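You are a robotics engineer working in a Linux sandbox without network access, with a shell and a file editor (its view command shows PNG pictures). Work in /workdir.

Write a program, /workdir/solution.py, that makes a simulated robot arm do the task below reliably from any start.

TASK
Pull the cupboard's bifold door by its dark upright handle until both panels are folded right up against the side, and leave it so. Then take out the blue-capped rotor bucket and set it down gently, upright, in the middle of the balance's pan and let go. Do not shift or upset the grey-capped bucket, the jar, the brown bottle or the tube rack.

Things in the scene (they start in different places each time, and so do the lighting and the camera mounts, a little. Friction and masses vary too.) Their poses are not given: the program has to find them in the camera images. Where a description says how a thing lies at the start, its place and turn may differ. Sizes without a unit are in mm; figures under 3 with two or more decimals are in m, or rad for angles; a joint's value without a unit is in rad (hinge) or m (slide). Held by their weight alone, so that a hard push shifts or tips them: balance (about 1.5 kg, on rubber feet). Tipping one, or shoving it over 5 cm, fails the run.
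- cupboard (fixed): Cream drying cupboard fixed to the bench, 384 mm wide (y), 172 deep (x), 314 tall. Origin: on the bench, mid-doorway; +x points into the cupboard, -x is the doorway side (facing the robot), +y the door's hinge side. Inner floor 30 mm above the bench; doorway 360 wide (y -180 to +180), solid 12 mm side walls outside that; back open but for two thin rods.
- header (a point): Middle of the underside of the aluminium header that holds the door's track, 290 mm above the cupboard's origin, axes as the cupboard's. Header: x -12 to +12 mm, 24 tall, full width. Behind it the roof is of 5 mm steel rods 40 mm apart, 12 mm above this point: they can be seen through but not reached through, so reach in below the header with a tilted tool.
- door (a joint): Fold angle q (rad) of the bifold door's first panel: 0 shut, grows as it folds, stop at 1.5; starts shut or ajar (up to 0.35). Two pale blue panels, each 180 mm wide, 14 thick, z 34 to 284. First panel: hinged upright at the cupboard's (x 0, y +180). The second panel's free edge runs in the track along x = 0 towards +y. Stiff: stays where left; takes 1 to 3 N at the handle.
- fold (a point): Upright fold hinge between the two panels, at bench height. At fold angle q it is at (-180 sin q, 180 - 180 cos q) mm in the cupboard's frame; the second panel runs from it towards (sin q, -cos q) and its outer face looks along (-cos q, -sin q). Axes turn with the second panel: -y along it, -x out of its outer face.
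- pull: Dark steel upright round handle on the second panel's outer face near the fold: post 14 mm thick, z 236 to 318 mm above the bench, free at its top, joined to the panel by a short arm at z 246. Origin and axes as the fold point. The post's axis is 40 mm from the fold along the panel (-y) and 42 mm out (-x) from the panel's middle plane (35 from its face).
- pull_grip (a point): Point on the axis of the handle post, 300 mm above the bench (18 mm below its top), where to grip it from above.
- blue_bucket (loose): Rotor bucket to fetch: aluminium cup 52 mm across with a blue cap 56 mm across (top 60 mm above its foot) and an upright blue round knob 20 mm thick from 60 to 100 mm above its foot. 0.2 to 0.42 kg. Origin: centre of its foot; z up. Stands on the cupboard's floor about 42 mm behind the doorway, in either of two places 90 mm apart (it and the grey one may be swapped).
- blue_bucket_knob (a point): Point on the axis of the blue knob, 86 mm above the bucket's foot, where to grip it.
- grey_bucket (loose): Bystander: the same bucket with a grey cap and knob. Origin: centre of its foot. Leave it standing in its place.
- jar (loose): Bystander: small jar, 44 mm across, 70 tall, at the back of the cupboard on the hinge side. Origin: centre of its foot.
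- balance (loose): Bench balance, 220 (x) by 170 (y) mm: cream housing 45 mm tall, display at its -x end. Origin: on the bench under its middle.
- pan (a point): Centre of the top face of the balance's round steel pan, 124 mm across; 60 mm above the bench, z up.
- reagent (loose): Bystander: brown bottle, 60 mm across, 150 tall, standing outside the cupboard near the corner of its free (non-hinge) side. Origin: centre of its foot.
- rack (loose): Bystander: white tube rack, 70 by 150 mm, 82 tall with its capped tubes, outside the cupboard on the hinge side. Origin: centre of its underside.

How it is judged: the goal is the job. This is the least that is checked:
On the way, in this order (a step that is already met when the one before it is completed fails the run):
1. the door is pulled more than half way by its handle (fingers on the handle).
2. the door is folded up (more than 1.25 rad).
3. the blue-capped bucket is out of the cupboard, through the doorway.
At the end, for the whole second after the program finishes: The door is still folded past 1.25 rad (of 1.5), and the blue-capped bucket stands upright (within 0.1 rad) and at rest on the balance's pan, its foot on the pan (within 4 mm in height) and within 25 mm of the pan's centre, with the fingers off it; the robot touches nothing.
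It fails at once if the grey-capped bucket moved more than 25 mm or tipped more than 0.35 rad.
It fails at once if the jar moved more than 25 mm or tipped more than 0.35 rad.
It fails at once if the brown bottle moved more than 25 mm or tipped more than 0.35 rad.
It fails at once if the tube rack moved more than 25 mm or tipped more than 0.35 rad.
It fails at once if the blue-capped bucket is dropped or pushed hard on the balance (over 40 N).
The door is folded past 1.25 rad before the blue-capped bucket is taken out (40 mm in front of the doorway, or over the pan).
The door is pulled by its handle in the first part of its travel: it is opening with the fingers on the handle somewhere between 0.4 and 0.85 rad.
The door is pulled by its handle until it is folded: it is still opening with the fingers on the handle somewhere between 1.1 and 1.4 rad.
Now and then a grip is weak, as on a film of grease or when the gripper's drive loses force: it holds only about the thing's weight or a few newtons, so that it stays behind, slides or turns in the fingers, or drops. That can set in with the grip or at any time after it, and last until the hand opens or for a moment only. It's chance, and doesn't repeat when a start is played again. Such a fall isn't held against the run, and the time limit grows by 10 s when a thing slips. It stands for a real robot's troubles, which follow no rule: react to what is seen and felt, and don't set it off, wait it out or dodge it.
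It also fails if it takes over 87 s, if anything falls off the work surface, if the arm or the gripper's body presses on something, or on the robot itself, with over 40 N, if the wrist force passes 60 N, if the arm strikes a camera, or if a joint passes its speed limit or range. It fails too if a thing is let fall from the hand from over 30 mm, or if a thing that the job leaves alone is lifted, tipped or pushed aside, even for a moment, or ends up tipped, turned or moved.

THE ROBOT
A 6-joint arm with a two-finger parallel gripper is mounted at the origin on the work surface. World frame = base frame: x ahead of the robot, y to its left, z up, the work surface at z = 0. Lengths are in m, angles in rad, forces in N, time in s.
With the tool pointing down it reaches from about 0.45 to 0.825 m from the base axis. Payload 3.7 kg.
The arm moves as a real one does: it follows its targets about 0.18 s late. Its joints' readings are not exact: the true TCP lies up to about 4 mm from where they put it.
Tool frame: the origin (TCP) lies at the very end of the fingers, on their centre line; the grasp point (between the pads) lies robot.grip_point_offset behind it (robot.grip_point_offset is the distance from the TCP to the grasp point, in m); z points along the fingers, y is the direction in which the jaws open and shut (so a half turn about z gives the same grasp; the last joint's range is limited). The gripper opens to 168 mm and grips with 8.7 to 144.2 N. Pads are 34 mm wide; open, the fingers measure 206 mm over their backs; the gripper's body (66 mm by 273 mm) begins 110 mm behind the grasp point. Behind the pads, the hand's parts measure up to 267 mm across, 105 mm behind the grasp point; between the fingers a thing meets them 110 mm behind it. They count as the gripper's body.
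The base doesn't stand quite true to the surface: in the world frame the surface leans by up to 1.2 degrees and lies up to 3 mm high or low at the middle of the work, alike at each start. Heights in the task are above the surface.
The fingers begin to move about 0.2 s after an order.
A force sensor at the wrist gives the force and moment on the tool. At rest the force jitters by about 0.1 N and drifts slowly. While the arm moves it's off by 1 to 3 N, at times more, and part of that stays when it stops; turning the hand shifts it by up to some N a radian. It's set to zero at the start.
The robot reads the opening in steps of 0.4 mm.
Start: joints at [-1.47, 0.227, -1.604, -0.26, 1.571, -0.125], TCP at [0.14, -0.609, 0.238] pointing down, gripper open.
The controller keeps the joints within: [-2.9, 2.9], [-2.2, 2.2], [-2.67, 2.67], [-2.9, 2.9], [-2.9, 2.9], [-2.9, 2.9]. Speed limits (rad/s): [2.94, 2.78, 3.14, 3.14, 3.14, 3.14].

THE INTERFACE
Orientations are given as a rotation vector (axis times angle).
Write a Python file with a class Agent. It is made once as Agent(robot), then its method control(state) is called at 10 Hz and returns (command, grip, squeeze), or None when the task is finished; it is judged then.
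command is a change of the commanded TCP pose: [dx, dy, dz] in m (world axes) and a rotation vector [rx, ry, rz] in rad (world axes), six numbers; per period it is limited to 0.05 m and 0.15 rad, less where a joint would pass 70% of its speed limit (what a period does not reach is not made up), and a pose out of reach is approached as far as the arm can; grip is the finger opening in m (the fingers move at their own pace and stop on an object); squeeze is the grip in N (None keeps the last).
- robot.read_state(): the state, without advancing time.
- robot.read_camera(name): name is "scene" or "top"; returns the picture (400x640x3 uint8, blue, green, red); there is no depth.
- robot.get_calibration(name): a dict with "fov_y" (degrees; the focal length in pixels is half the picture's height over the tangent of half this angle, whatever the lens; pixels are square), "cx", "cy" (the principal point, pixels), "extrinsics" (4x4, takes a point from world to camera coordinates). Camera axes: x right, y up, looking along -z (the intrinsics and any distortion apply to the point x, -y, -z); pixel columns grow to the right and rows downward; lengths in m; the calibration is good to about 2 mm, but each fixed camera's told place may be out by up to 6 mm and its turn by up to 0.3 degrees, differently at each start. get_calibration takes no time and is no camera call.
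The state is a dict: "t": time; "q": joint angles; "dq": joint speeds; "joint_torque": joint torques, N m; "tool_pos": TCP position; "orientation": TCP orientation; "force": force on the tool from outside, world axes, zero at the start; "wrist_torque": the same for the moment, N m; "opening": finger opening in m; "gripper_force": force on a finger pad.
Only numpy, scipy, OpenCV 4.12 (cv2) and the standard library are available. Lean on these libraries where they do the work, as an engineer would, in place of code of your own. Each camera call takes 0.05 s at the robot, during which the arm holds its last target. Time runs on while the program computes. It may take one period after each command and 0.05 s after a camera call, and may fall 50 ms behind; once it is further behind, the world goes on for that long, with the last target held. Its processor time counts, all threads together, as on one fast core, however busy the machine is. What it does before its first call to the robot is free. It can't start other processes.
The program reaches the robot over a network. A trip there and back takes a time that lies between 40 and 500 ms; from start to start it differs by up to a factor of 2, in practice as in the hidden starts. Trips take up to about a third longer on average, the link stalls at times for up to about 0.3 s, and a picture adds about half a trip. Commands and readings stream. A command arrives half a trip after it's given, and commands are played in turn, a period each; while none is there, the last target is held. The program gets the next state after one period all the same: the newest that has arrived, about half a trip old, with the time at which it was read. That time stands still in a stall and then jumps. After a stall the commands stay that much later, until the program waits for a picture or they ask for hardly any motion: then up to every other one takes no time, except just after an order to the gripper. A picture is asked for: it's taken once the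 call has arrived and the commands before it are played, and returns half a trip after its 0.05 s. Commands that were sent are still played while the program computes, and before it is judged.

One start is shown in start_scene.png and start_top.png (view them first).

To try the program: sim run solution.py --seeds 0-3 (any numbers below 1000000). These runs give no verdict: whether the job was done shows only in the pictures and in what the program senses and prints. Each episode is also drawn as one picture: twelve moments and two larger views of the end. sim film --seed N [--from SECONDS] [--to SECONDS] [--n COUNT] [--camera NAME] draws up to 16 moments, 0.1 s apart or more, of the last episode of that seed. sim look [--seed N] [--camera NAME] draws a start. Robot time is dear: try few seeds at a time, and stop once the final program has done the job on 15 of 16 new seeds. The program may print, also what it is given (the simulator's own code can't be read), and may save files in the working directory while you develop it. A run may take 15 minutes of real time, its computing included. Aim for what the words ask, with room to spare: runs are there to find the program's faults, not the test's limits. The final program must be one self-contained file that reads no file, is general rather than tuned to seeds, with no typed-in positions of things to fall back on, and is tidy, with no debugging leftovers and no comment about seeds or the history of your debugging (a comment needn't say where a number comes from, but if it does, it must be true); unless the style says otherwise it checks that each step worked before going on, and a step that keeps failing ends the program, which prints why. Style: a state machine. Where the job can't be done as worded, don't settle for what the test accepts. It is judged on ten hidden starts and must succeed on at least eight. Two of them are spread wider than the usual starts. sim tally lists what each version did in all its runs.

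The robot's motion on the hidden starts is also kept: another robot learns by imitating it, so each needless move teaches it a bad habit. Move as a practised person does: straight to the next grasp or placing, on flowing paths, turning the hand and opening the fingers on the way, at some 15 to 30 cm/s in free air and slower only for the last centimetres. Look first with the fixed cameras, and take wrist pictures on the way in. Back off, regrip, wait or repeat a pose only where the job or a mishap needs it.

View /workdir/start_scene.png

View /workdir/start_top.png

```bash
cd /workdir; ls -la; sim --help; sim run --help; sim look --help; sim film --help; nproc; python3 -V
```

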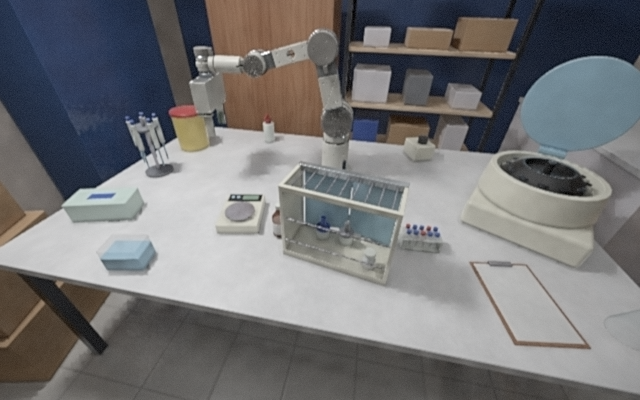

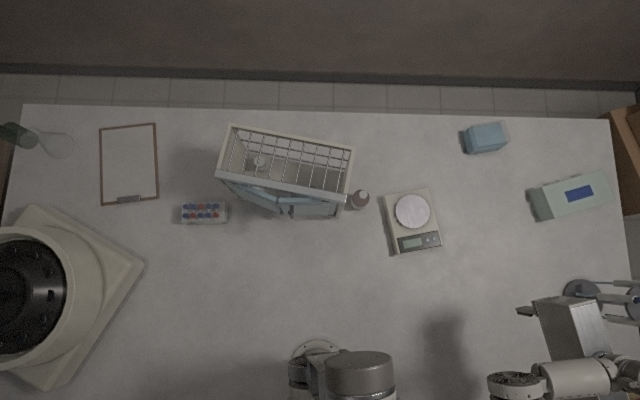

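```text
total 664
drwxr-xr-x  3 agent agent   4096 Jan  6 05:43 .
drwxr-xr-x 23 root  root    4096 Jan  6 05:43 ..
drwxr-xr-x  2 agent agent   4096 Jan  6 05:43 pics
-rw-r--r--  1 agent agent 352388 Jan  1  1970 start_scene.png
-rw-r--r--  1 agent agent 308168 Jan  1  1970 start_top.png
usage: sim [-h] {run,look,film,tally} ...

positional arguments:
  {run,look,film,tally}

options:
  -h, --help            show this help message and exit
usage: sim run [-h] [--seeds SEEDS] [--film] program

positional arguments:
  program

options:
  -h, --help     show this help message and exit
  --seeds SEEDS
  --film
usage: sim look [-h] [--seed SEED] [--camera CAMERA]

options:
  -h, --help       show this help message and exit
  --seed SEED
  --camera CAMERA
usage: sim film [-h] [--seed SEED] [--from START] [--to STOP] [--n N]
                [--camera CAMERA]

options:
  -h, --help       show this help message and exit
  --seed SEED
  --from START
  --to STOP
  --n N
  --camera CAMERA
4
Python 3.13.15
```

```bash
cd /workdir; mkdir -p data; cat > probe.py <<'EOF'
import numpy as np, cv2, pickle, time, os, glob
class Agent:
    def __init__(s, robot):
        s.r=robot
        print([a for a in dir(robot) if not a.startswith('_')], robot.grip_point_offset)
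        d={}
        for n in ('scene','top'):
            d[n+'_cal']=robot.get_calibration(n)
            d[n]=robot.read_camera(n)
            d[n+'2']=robot.read_camera(n)
        d['state']=robot.read_state()
        k=len(glob.glob('data/p*.pkl'))
        if k==0: print({k:v for k,v in d.items() if 'cal' in k}, d['state'])
        pickle.dump(d,open('data/p%02d.pkl'%k,'wb'))
        print('saved',k,d['state']['t'])
    def control(s,st):
        return None
EOF
time sim run probe.py --seeds 0-1; ls pics data; sim look --seed 2; ls pics; sim tally
```

```text
seed 0: ran (2.36 s)
  peaks (forces smoothed over 0.04 s; joint_speed as a share of its limit): {'wrist_N': 0.02, 'joint_speed': 0.0}
  printed:
    ['IKError', 'get_calibration', 'grip_point_offset', 'read_camera', 'read_state'] 0.0115
    {'scene_cal': {'fov_y': 74.0, 'cx': 317.52637408055165, 'cy': 194.1085035641942, 'extrinsics': array([[-0.17471899,  0.98438795,  0.02129873,  0.08449744],
           [-0.58324581, -0.12089978,  0.80324814,  0.17071053],
           [ 0.7932828 ,  0.12792031,  0.59526364, -1.57365889],
           [ 0.        ,  0.        ,  0.        ,  1.        ]])}, 'top_cal': {'fov_y': 58.64404977916522, 'cx': 323.4404247658401, 'cy': 203.3705582860909, 'extrinsics': array([[-0.02554939, -0.9995463 , -0.01595077,  0.00695507],
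           [ 0.97840876, -0.02827627,  0.20473579, -0.57858918],
           [-0.20509392, -0.01037549,  0.9786873 , -1.21071738],
           [ 0.        ,  0.        ,  0.        ,  1.        ]])}} {'t': 0.975, 'q': array([-1.47009948,  0.22722777, -1.60496163, -0.25953572,  1.57079908,
           -0.1251017 ]), 'dq': array([-0.0013141 , -0.00094123,  0.00031424, -0.00061388, -0.00056617,
            0.0001903 ]), 'joint_torque': array([-7.02680269e-02, -4.43132487e+01,  3.38117586e+01, -8.79936762e+00,
           -4.32245514e-02,  8.57985280e-03]), 'tool_pos': array([ 0.13989516, -0.60865026,  0.23758218]), 'orientation': array([-2.45652379e+00,  1.95620263e+00,  2.03372633e-03]), 'force': array([ 0.09016499,  0.06022147, -0.0608095 ]), 'wrist_torque': array([-0.00881969, -0.00269129,  0.00017119]), 'gripper_force': 0.0, 'opening': 0.167926}
    saved 0 0.975
seed 1: ran (2.28 s)
  peaks (forces smoothed over 0.04 s; joint_speed as a share of its limit): {'wrist_N': 0.02, 'joint_speed': 0.0}
  printed:
    ['IKError', 'get_calibration', 'grip_point_offset', 'read_camera', 'read_state'] 0.0115
    saved 1 0.925
2 run
data:
p00.pkl
p01.pkl

pics:
picture: /workdir/pics/look_1.png
look_1.png
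version 1, probe.py: 2 runs, on seeds 0-1; peak wrist force 0 N, highest fall 0 mm, largest shift of a thing to be left alone 0 mm
The program as it stands hasn't run.

real	0m3.449s
user	0m0.014s
sys	0m0.018s
```

View /workdir/pics/look_1.png

```bash
cd /workdir; python3 -c "
import pickle,cv2,numpy as np
for k in (0,1):
    d=pickle.load(open('data/p%02d.pkl'%k,'rb'))
    for n in ('scene','top'):
        E=d[n+'_cal']['extrinsics']; print(n,-E[:3,:3].T@E[:3,3], {a:b for a,b in d[n+'_cal'].items() if a!='extrinsics'})
        print(np.std(d[n].astype(float)-d[n+'2'])/1.414)
d=pickle.load(open('data/p00.pkl','rb'))
cv2.imwrite('a.png',cv2.resize(d['scene'][130:310,190:460],None,fx=5,fy=5,interpolation=cv2.INTER_CUBIC))
cv2.imwrite('b.png',cv2.resize(d['top'][100:280,160:460],None,fx=5,fy=5,interpolation=cv2.INTER_CUBIC))
print(cv2.imread('pics/look_1.png').shape)
"
```

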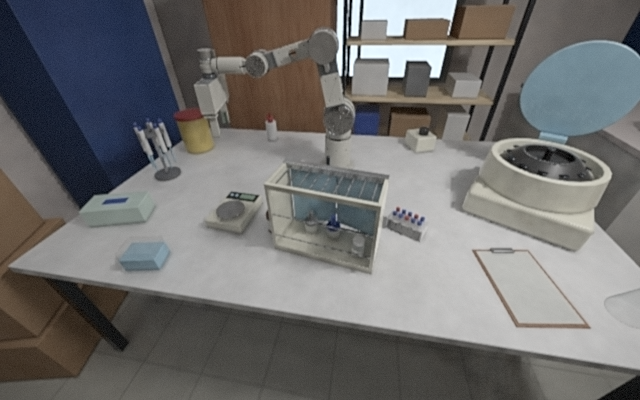

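```text
scene [1.36268603 0.13876353 0.79781931] {'fov_y': 74.0, 'cx': 317.52637408055165, 'cy': 194.1085035641942}
2.255044621125814
top [ 0.31796364 -0.02197022  1.30348257] {'fov_y': 58.64404977916522, 'cx': 323.4404247658401, 'cy': 203.3705582860909}
1.6948884157519588
scene [1.36535265 0.11788109 0.75914408] {'fov_y': 74.0, 'cx': 317.52637408055165, 'cy': 194.1085035641942}
2.19894097396172
top [ 0.30052727 -0.0116895   1.32474328] {'fov_y': 58.64404977916522, 'cx': 323.4404247658401, 'cy': 203.3705582860909}
1.7347196842613868
(400, 640, 3)
```

View /workdir/a.png

View /workdir/b.png

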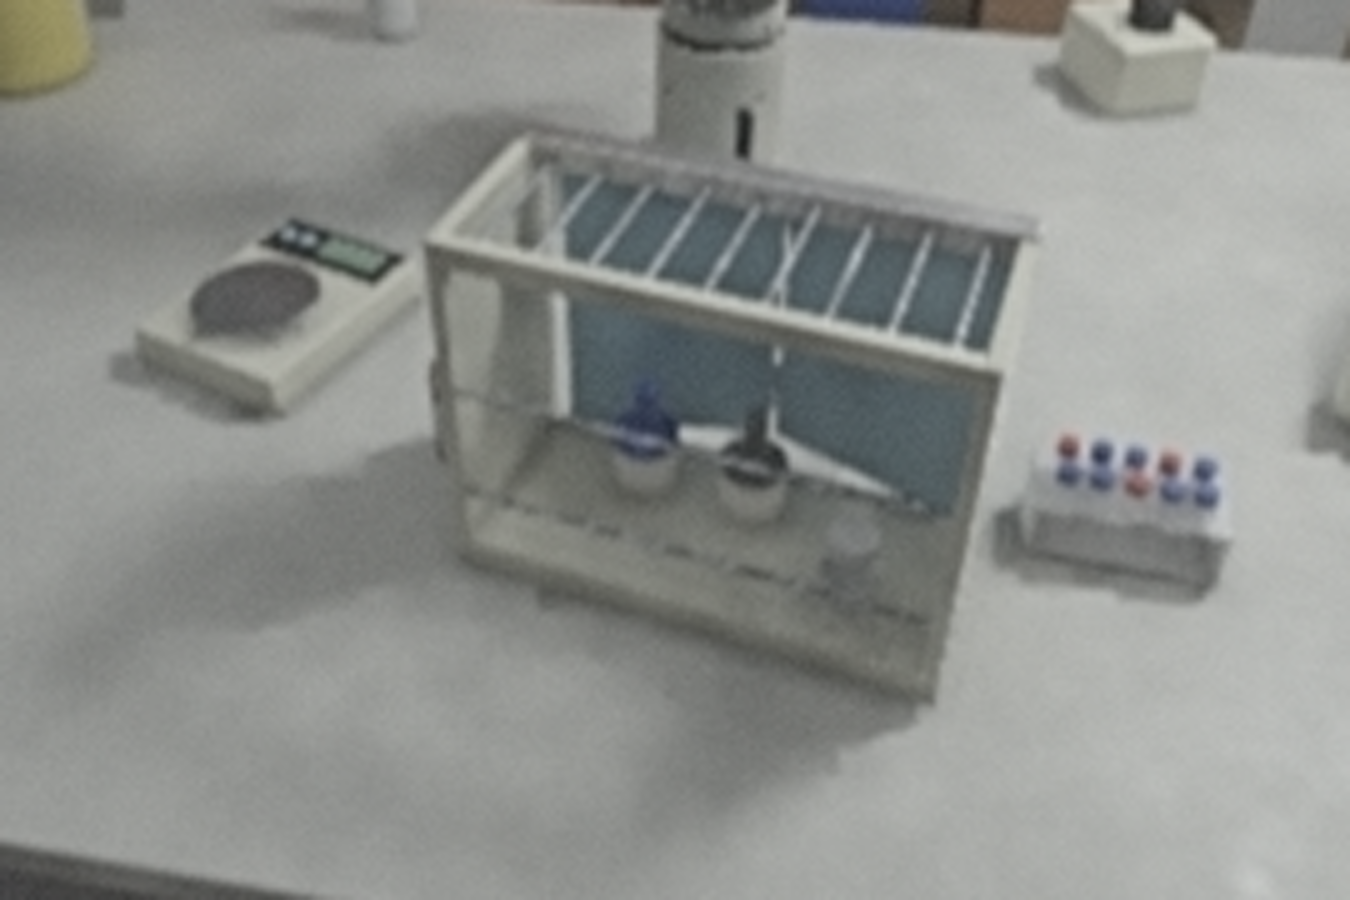

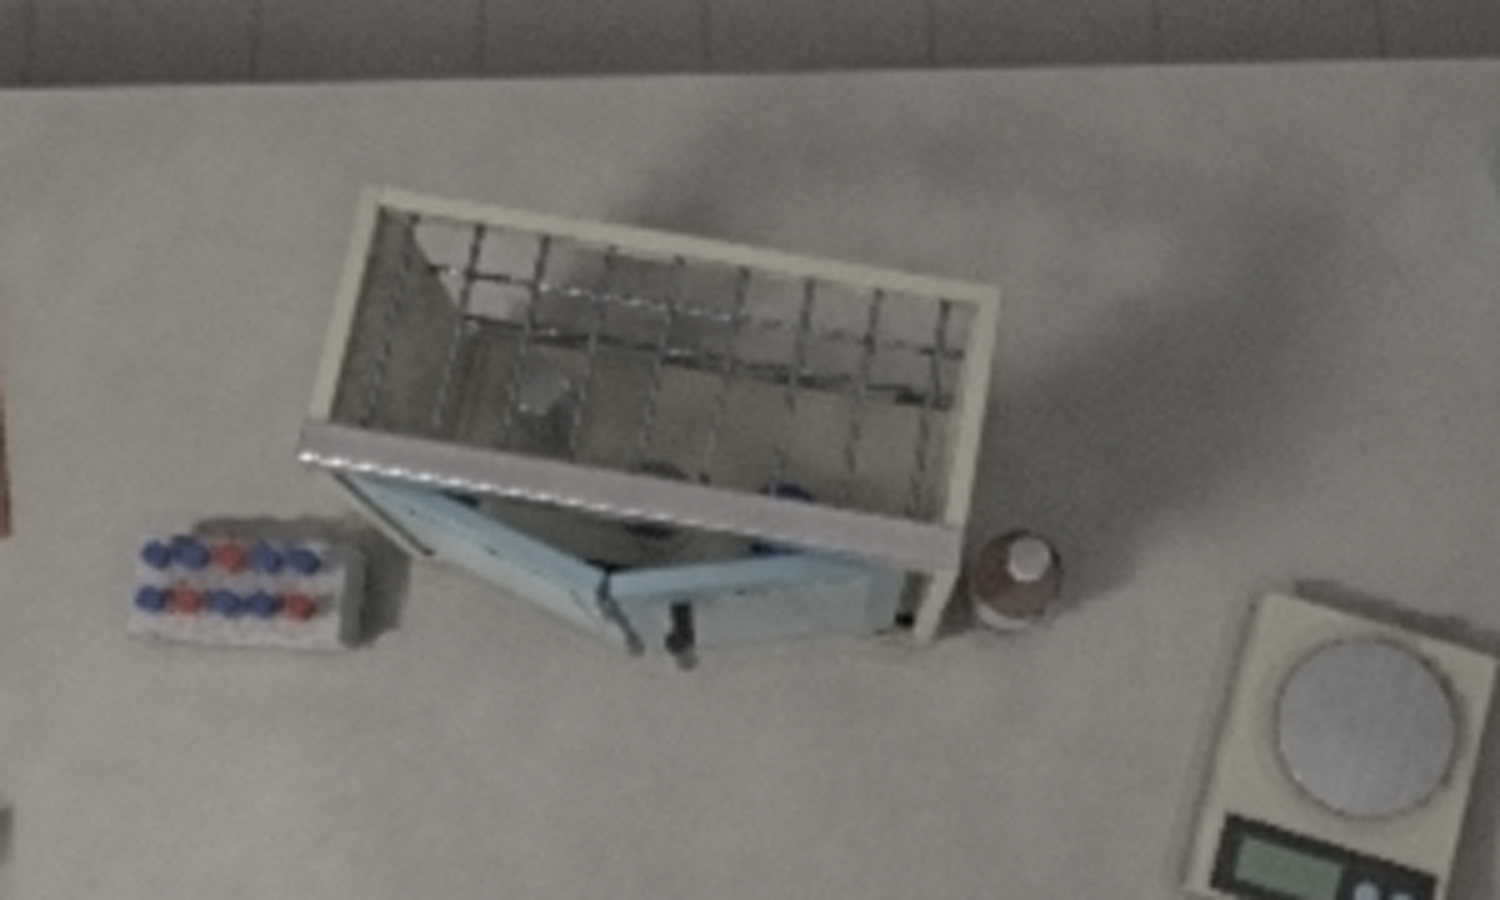

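```bash
cd /workdir; sed -i "/'2'\]=/d" probe.py; sim run probe.py --seeds 2-15 | grep -E "saved" | tr '\n' ' '; python3 -c "
import pickle,cv2,numpy as np
D=[pickle.load(open('data/p%02d.pkl'%k,'rb')) for k in range(16)]
def g(ims): return np.vstack([np.hstack(ims[i:i+4]) for i in range(0,16,4)])
cv2.imwrite('a.png',g([cv2.resize(d['scene'][120:320,170:470],None,fx=1.6,fy=1.6,interpolation=cv2.INTER_CUBIC) for d in D]))
cv2.imwrite('b.png',g([cv2.resize(d['top'][90:300,160:480],None,fx=1.5,fy=1.5,interpolation=cv2.INTER_CUBIC) for d in D]))
"
```

View /workdir/a.png

View /workdir/b.png

```text
    saved 2 0.4167     saved 3 0.3833     saved 4 0.3917     saved 5 0.6167     saved 6 0.625     saved 8 0.6667     saved 7 0.525     saved 9 0.4833     saved 10 0.5583     saved 13 0.4833     saved 12 0.4667     saved 11 0.5167     saved 14 0.4     saved 15 0.4833
```

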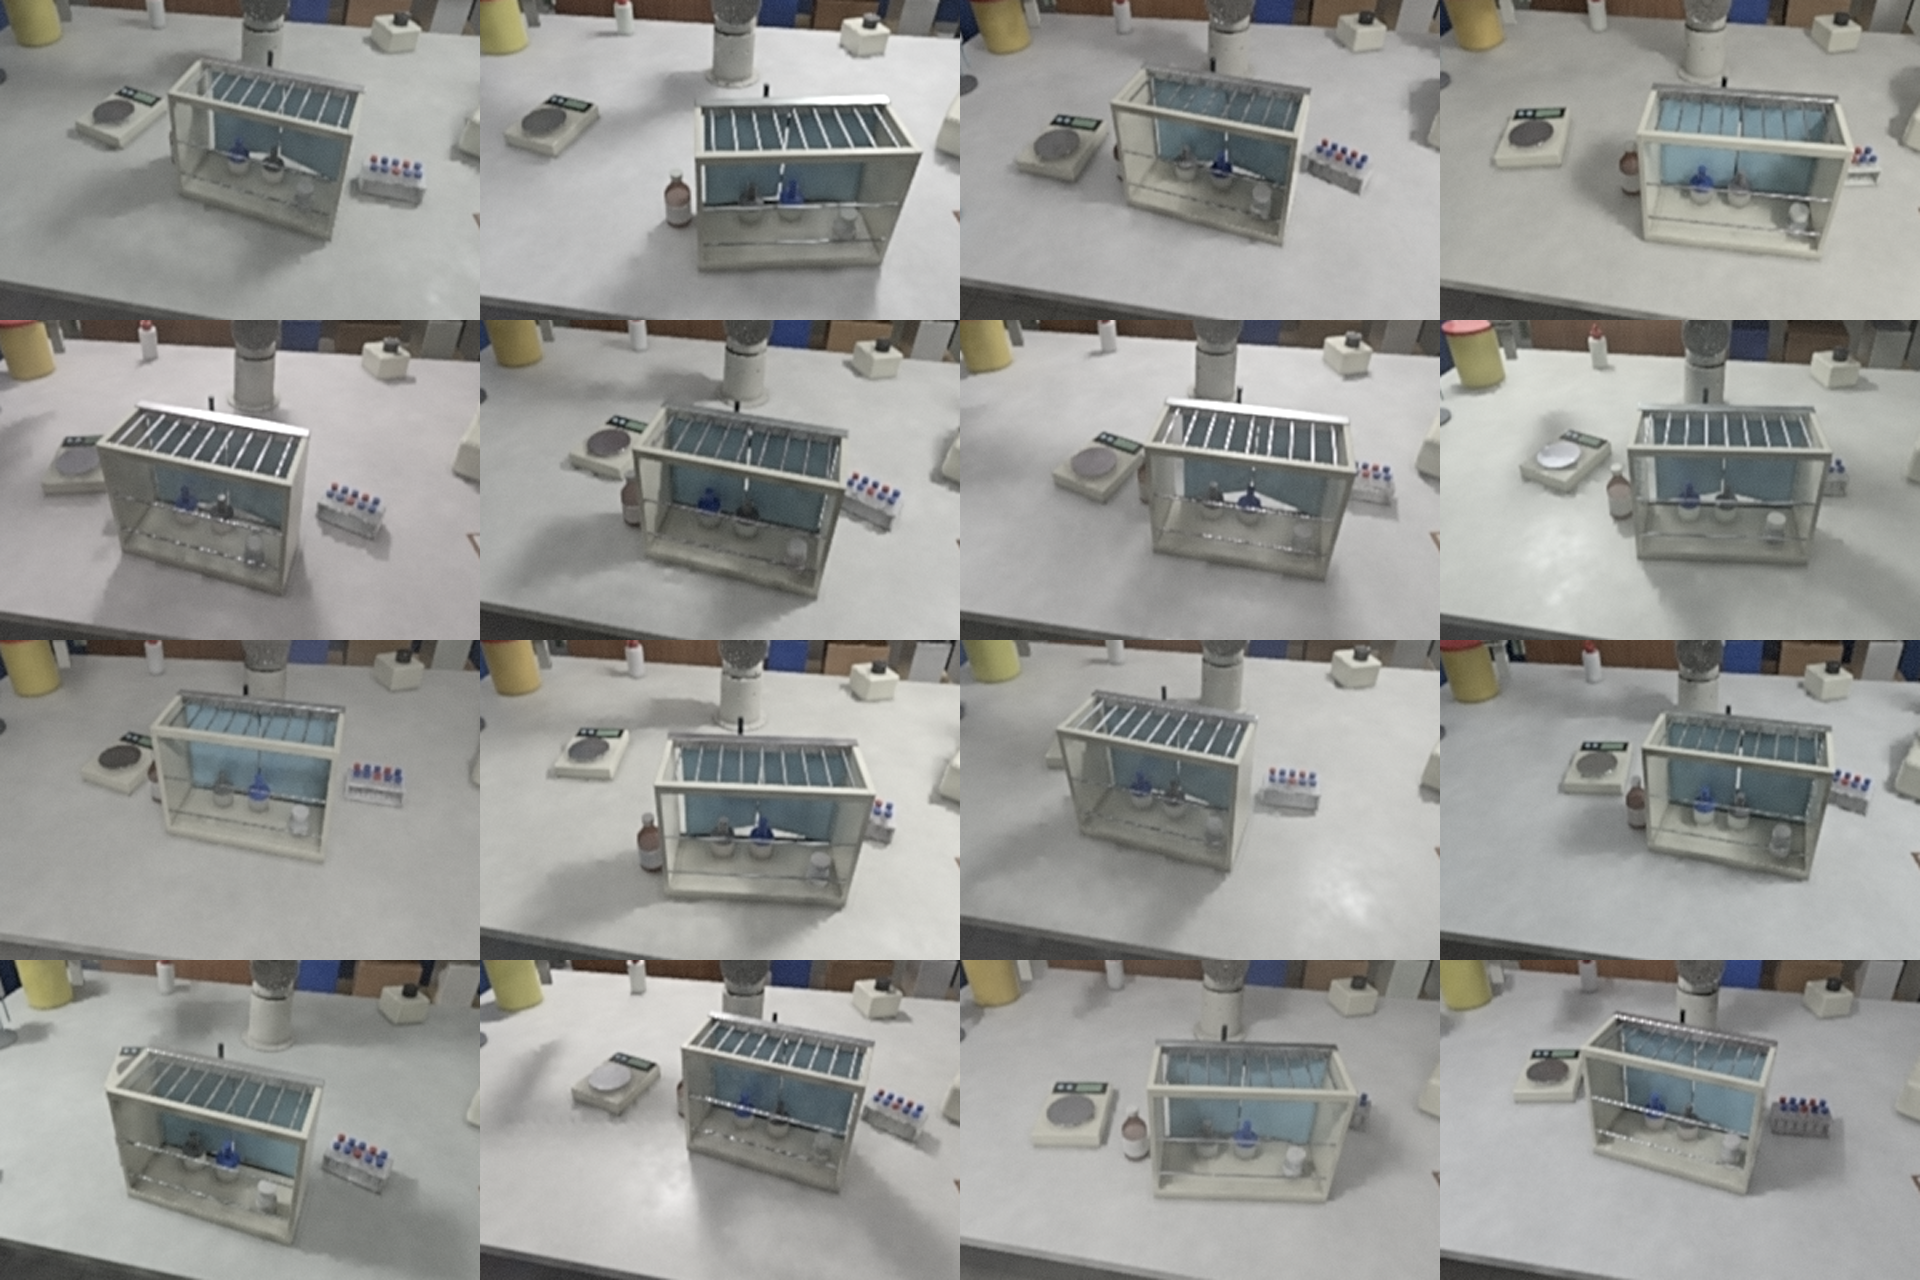

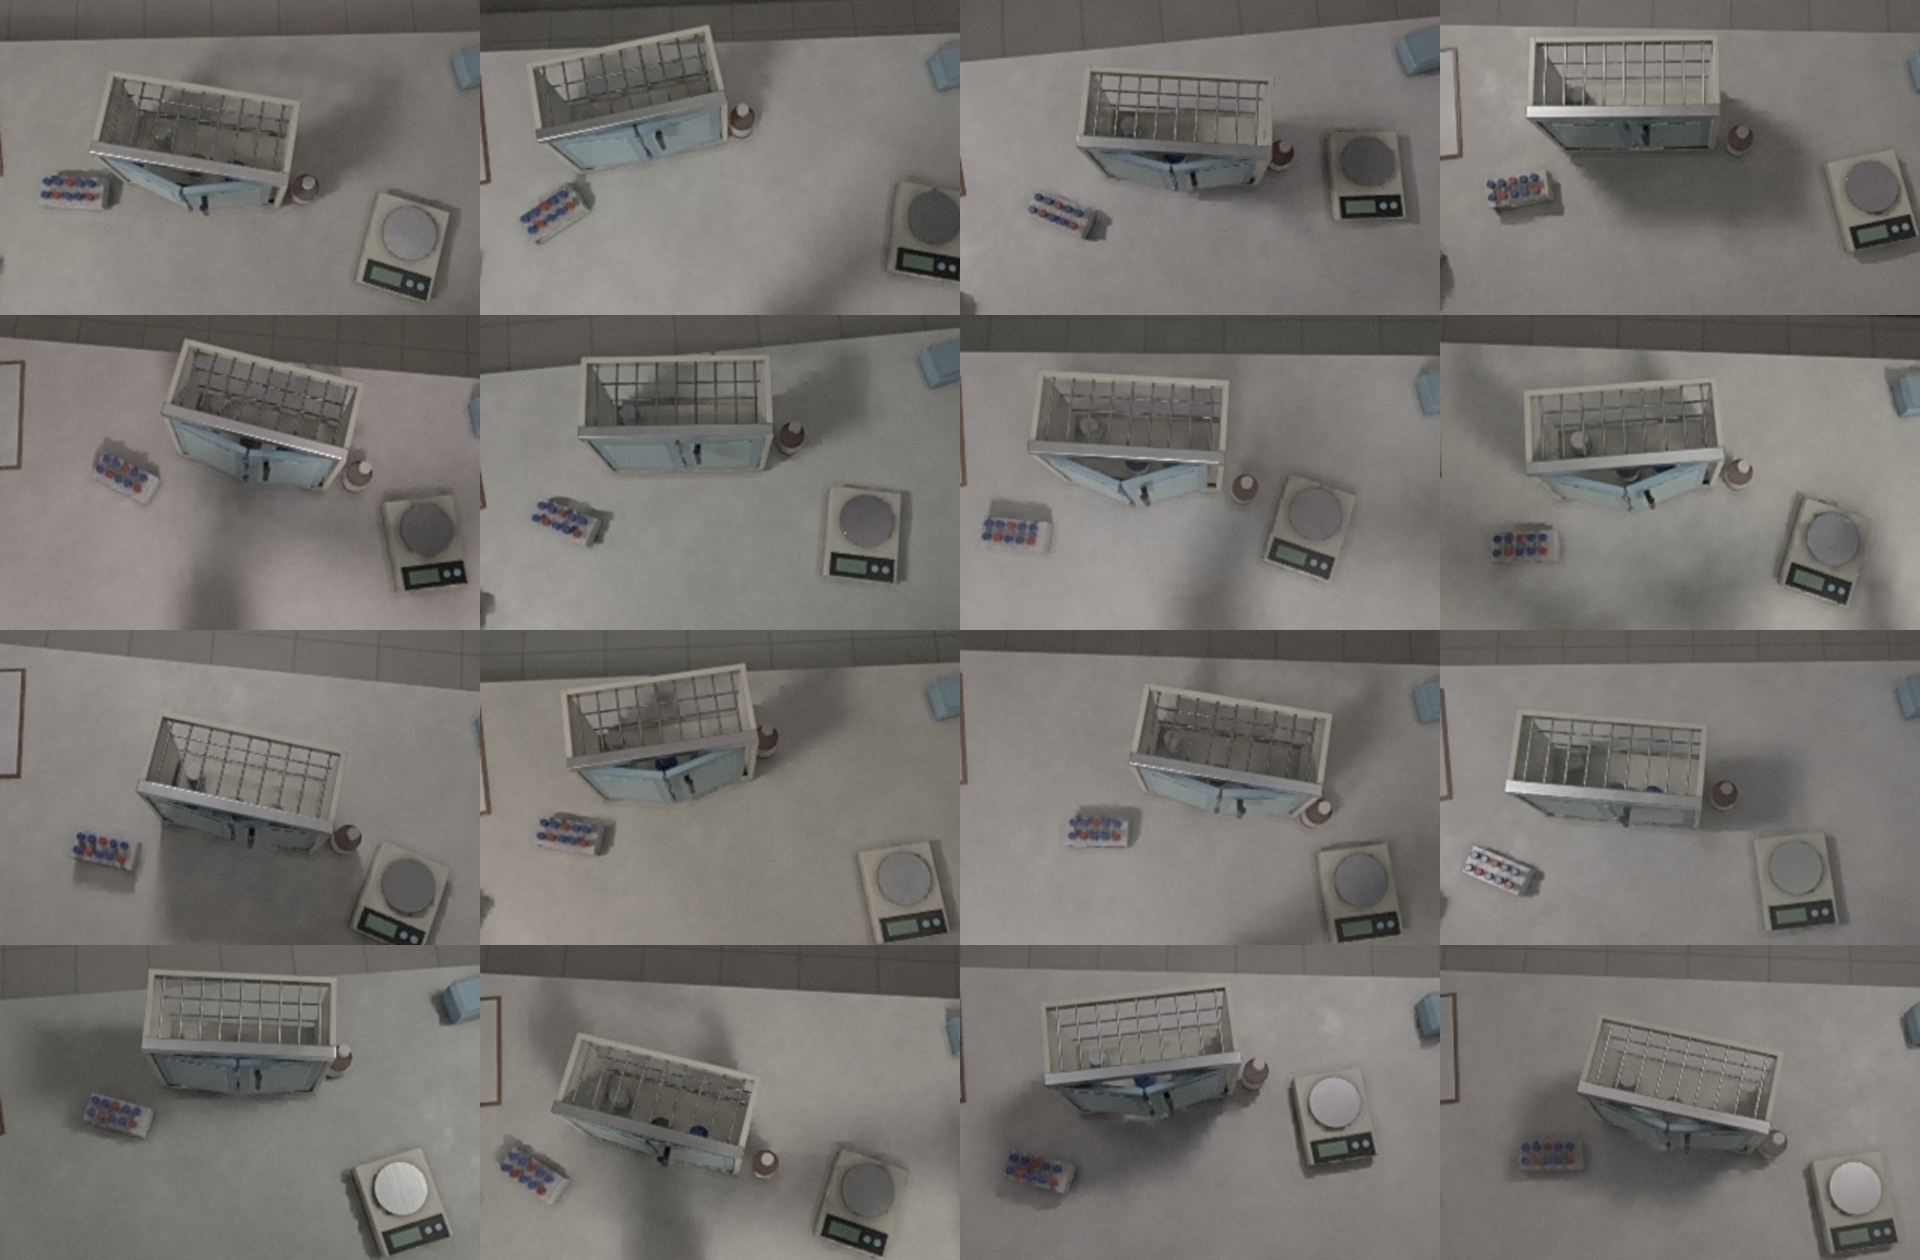

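```bash
cd /workdir; cat > t1.py <<'EOF'
import pickle,cv2,numpy as np
D=[pickle.load(open('data/p%02d.pkl'%k,'rb')) for k in range(16)]
for k in (1,6,9,13):
  for n,xs,(r0,r1) in (('scene',range(110,630,10),(260,399)),('top',range(40,590,10),(80,150))):
    g=cv2.GaussianBlur(D[k][n].astype(np.float32).mean(2),(0,0),1.2); gy=np.gradient(g,axis=0)*(-1 if n=='scene' else 1)
    P=[]
    for x in xs:
        c=gy[r0:r1,x-1:x+2].mean(1); i=np.argmax(c[1:-1])+1
        P.append((x,r0+i+0.5*(c[i-1]-c[i+1])/(c[i-1]-2*c[i]+c[i+1])))
    P=np.array(P); l=cv2.fitLine(P.astype(np.float32),cv2.DIST_L1,0,.01,.01).ravel()
    r=P[:,1]-(l[3]+(P[:,0]-l[2])*l[1]/l[0]); print(k,n,np.round(r[::3],1))
cv2.imwrite('a.png',np.hstack([cv2.resize(D[1]['scene'][160:300,290:460],None,fx=6,fy=6,interpolation=cv2.INTER_CUBIC),cv2.resize(D[4]['scene'][160:300,220:390],None,fx=6,fy=6,interpolation=cv2.INTER_CUBIC)]))
cv2.imwrite('b.png',np.hstack([cv2.resize(D[1]['top'][100:240,180:350],None,fx=6,fy=6,interpolation=cv2.INTER_CUBIC),cv2.resize(D[6]['top'][110:250,190:360],None,fx=6,fy=6,interpolation=cv2.INTER_CUBIC)]))
EOF
python3 t1.py
```

View /workdir/a.png

View /workdir/b.png

```text
1 scene [-0.   0.1 -0.  -0.   0.  -0.1 -0.1 -0.1  0.   0.   0.1 -0.   0.  -0.1
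  0.   0.   0.  -0. ]
1 top [  0.2   0.1   0.   -0.1  -0.1   0.   -0.1  -1.8  -6.7 -11.7   0.1   0.1
  -0.1   0.    0.    0.   -0.   -0.   -0. ]
6 scene [ 0.1 -0.  -0.   0.  -0.1 -0.   0.  -0.1 -0.  -0.1  0.2 -0.   0.  -0.1
  0.   0.  -0.   0. ]
6 top [ 0.  -0.1 -0.1  0.  -0.  -0.1 -0.   0.   0.2 -0.   0.1  0.1  0.  -0.1
 -0.1 -0.1  0.  -0.  -0.1]
9 scene [-0.1  0.  -0.1  0.  -0.2 -0.   0.   0.   0.  -0.  -0.1  0.  -0.  -0.
 -0.1  0.   0.1  0. ]
9 top [ 0.  -0.  -0.  21.  -0.1 -0.1 -0.   0.   0.  -3.1  0.   0.2  0.1  0.
  0.1 -0.   0.   0.  -0. ]
13 scene [-25.7  -0.    0.    0.    0.   -0.   -0.    0.1  -0.    0.    0.    0.1
   0.   -0.  -30.4 -35.   -0.1  -0. ]
13 top [38.2 -0.1 -0.  -0.  -0.1  0.   0.   0.1  0.1 -0.1  0.   0.   0.   0.
 -0.1 -0.1 -0.  -0.1  0. ]
```

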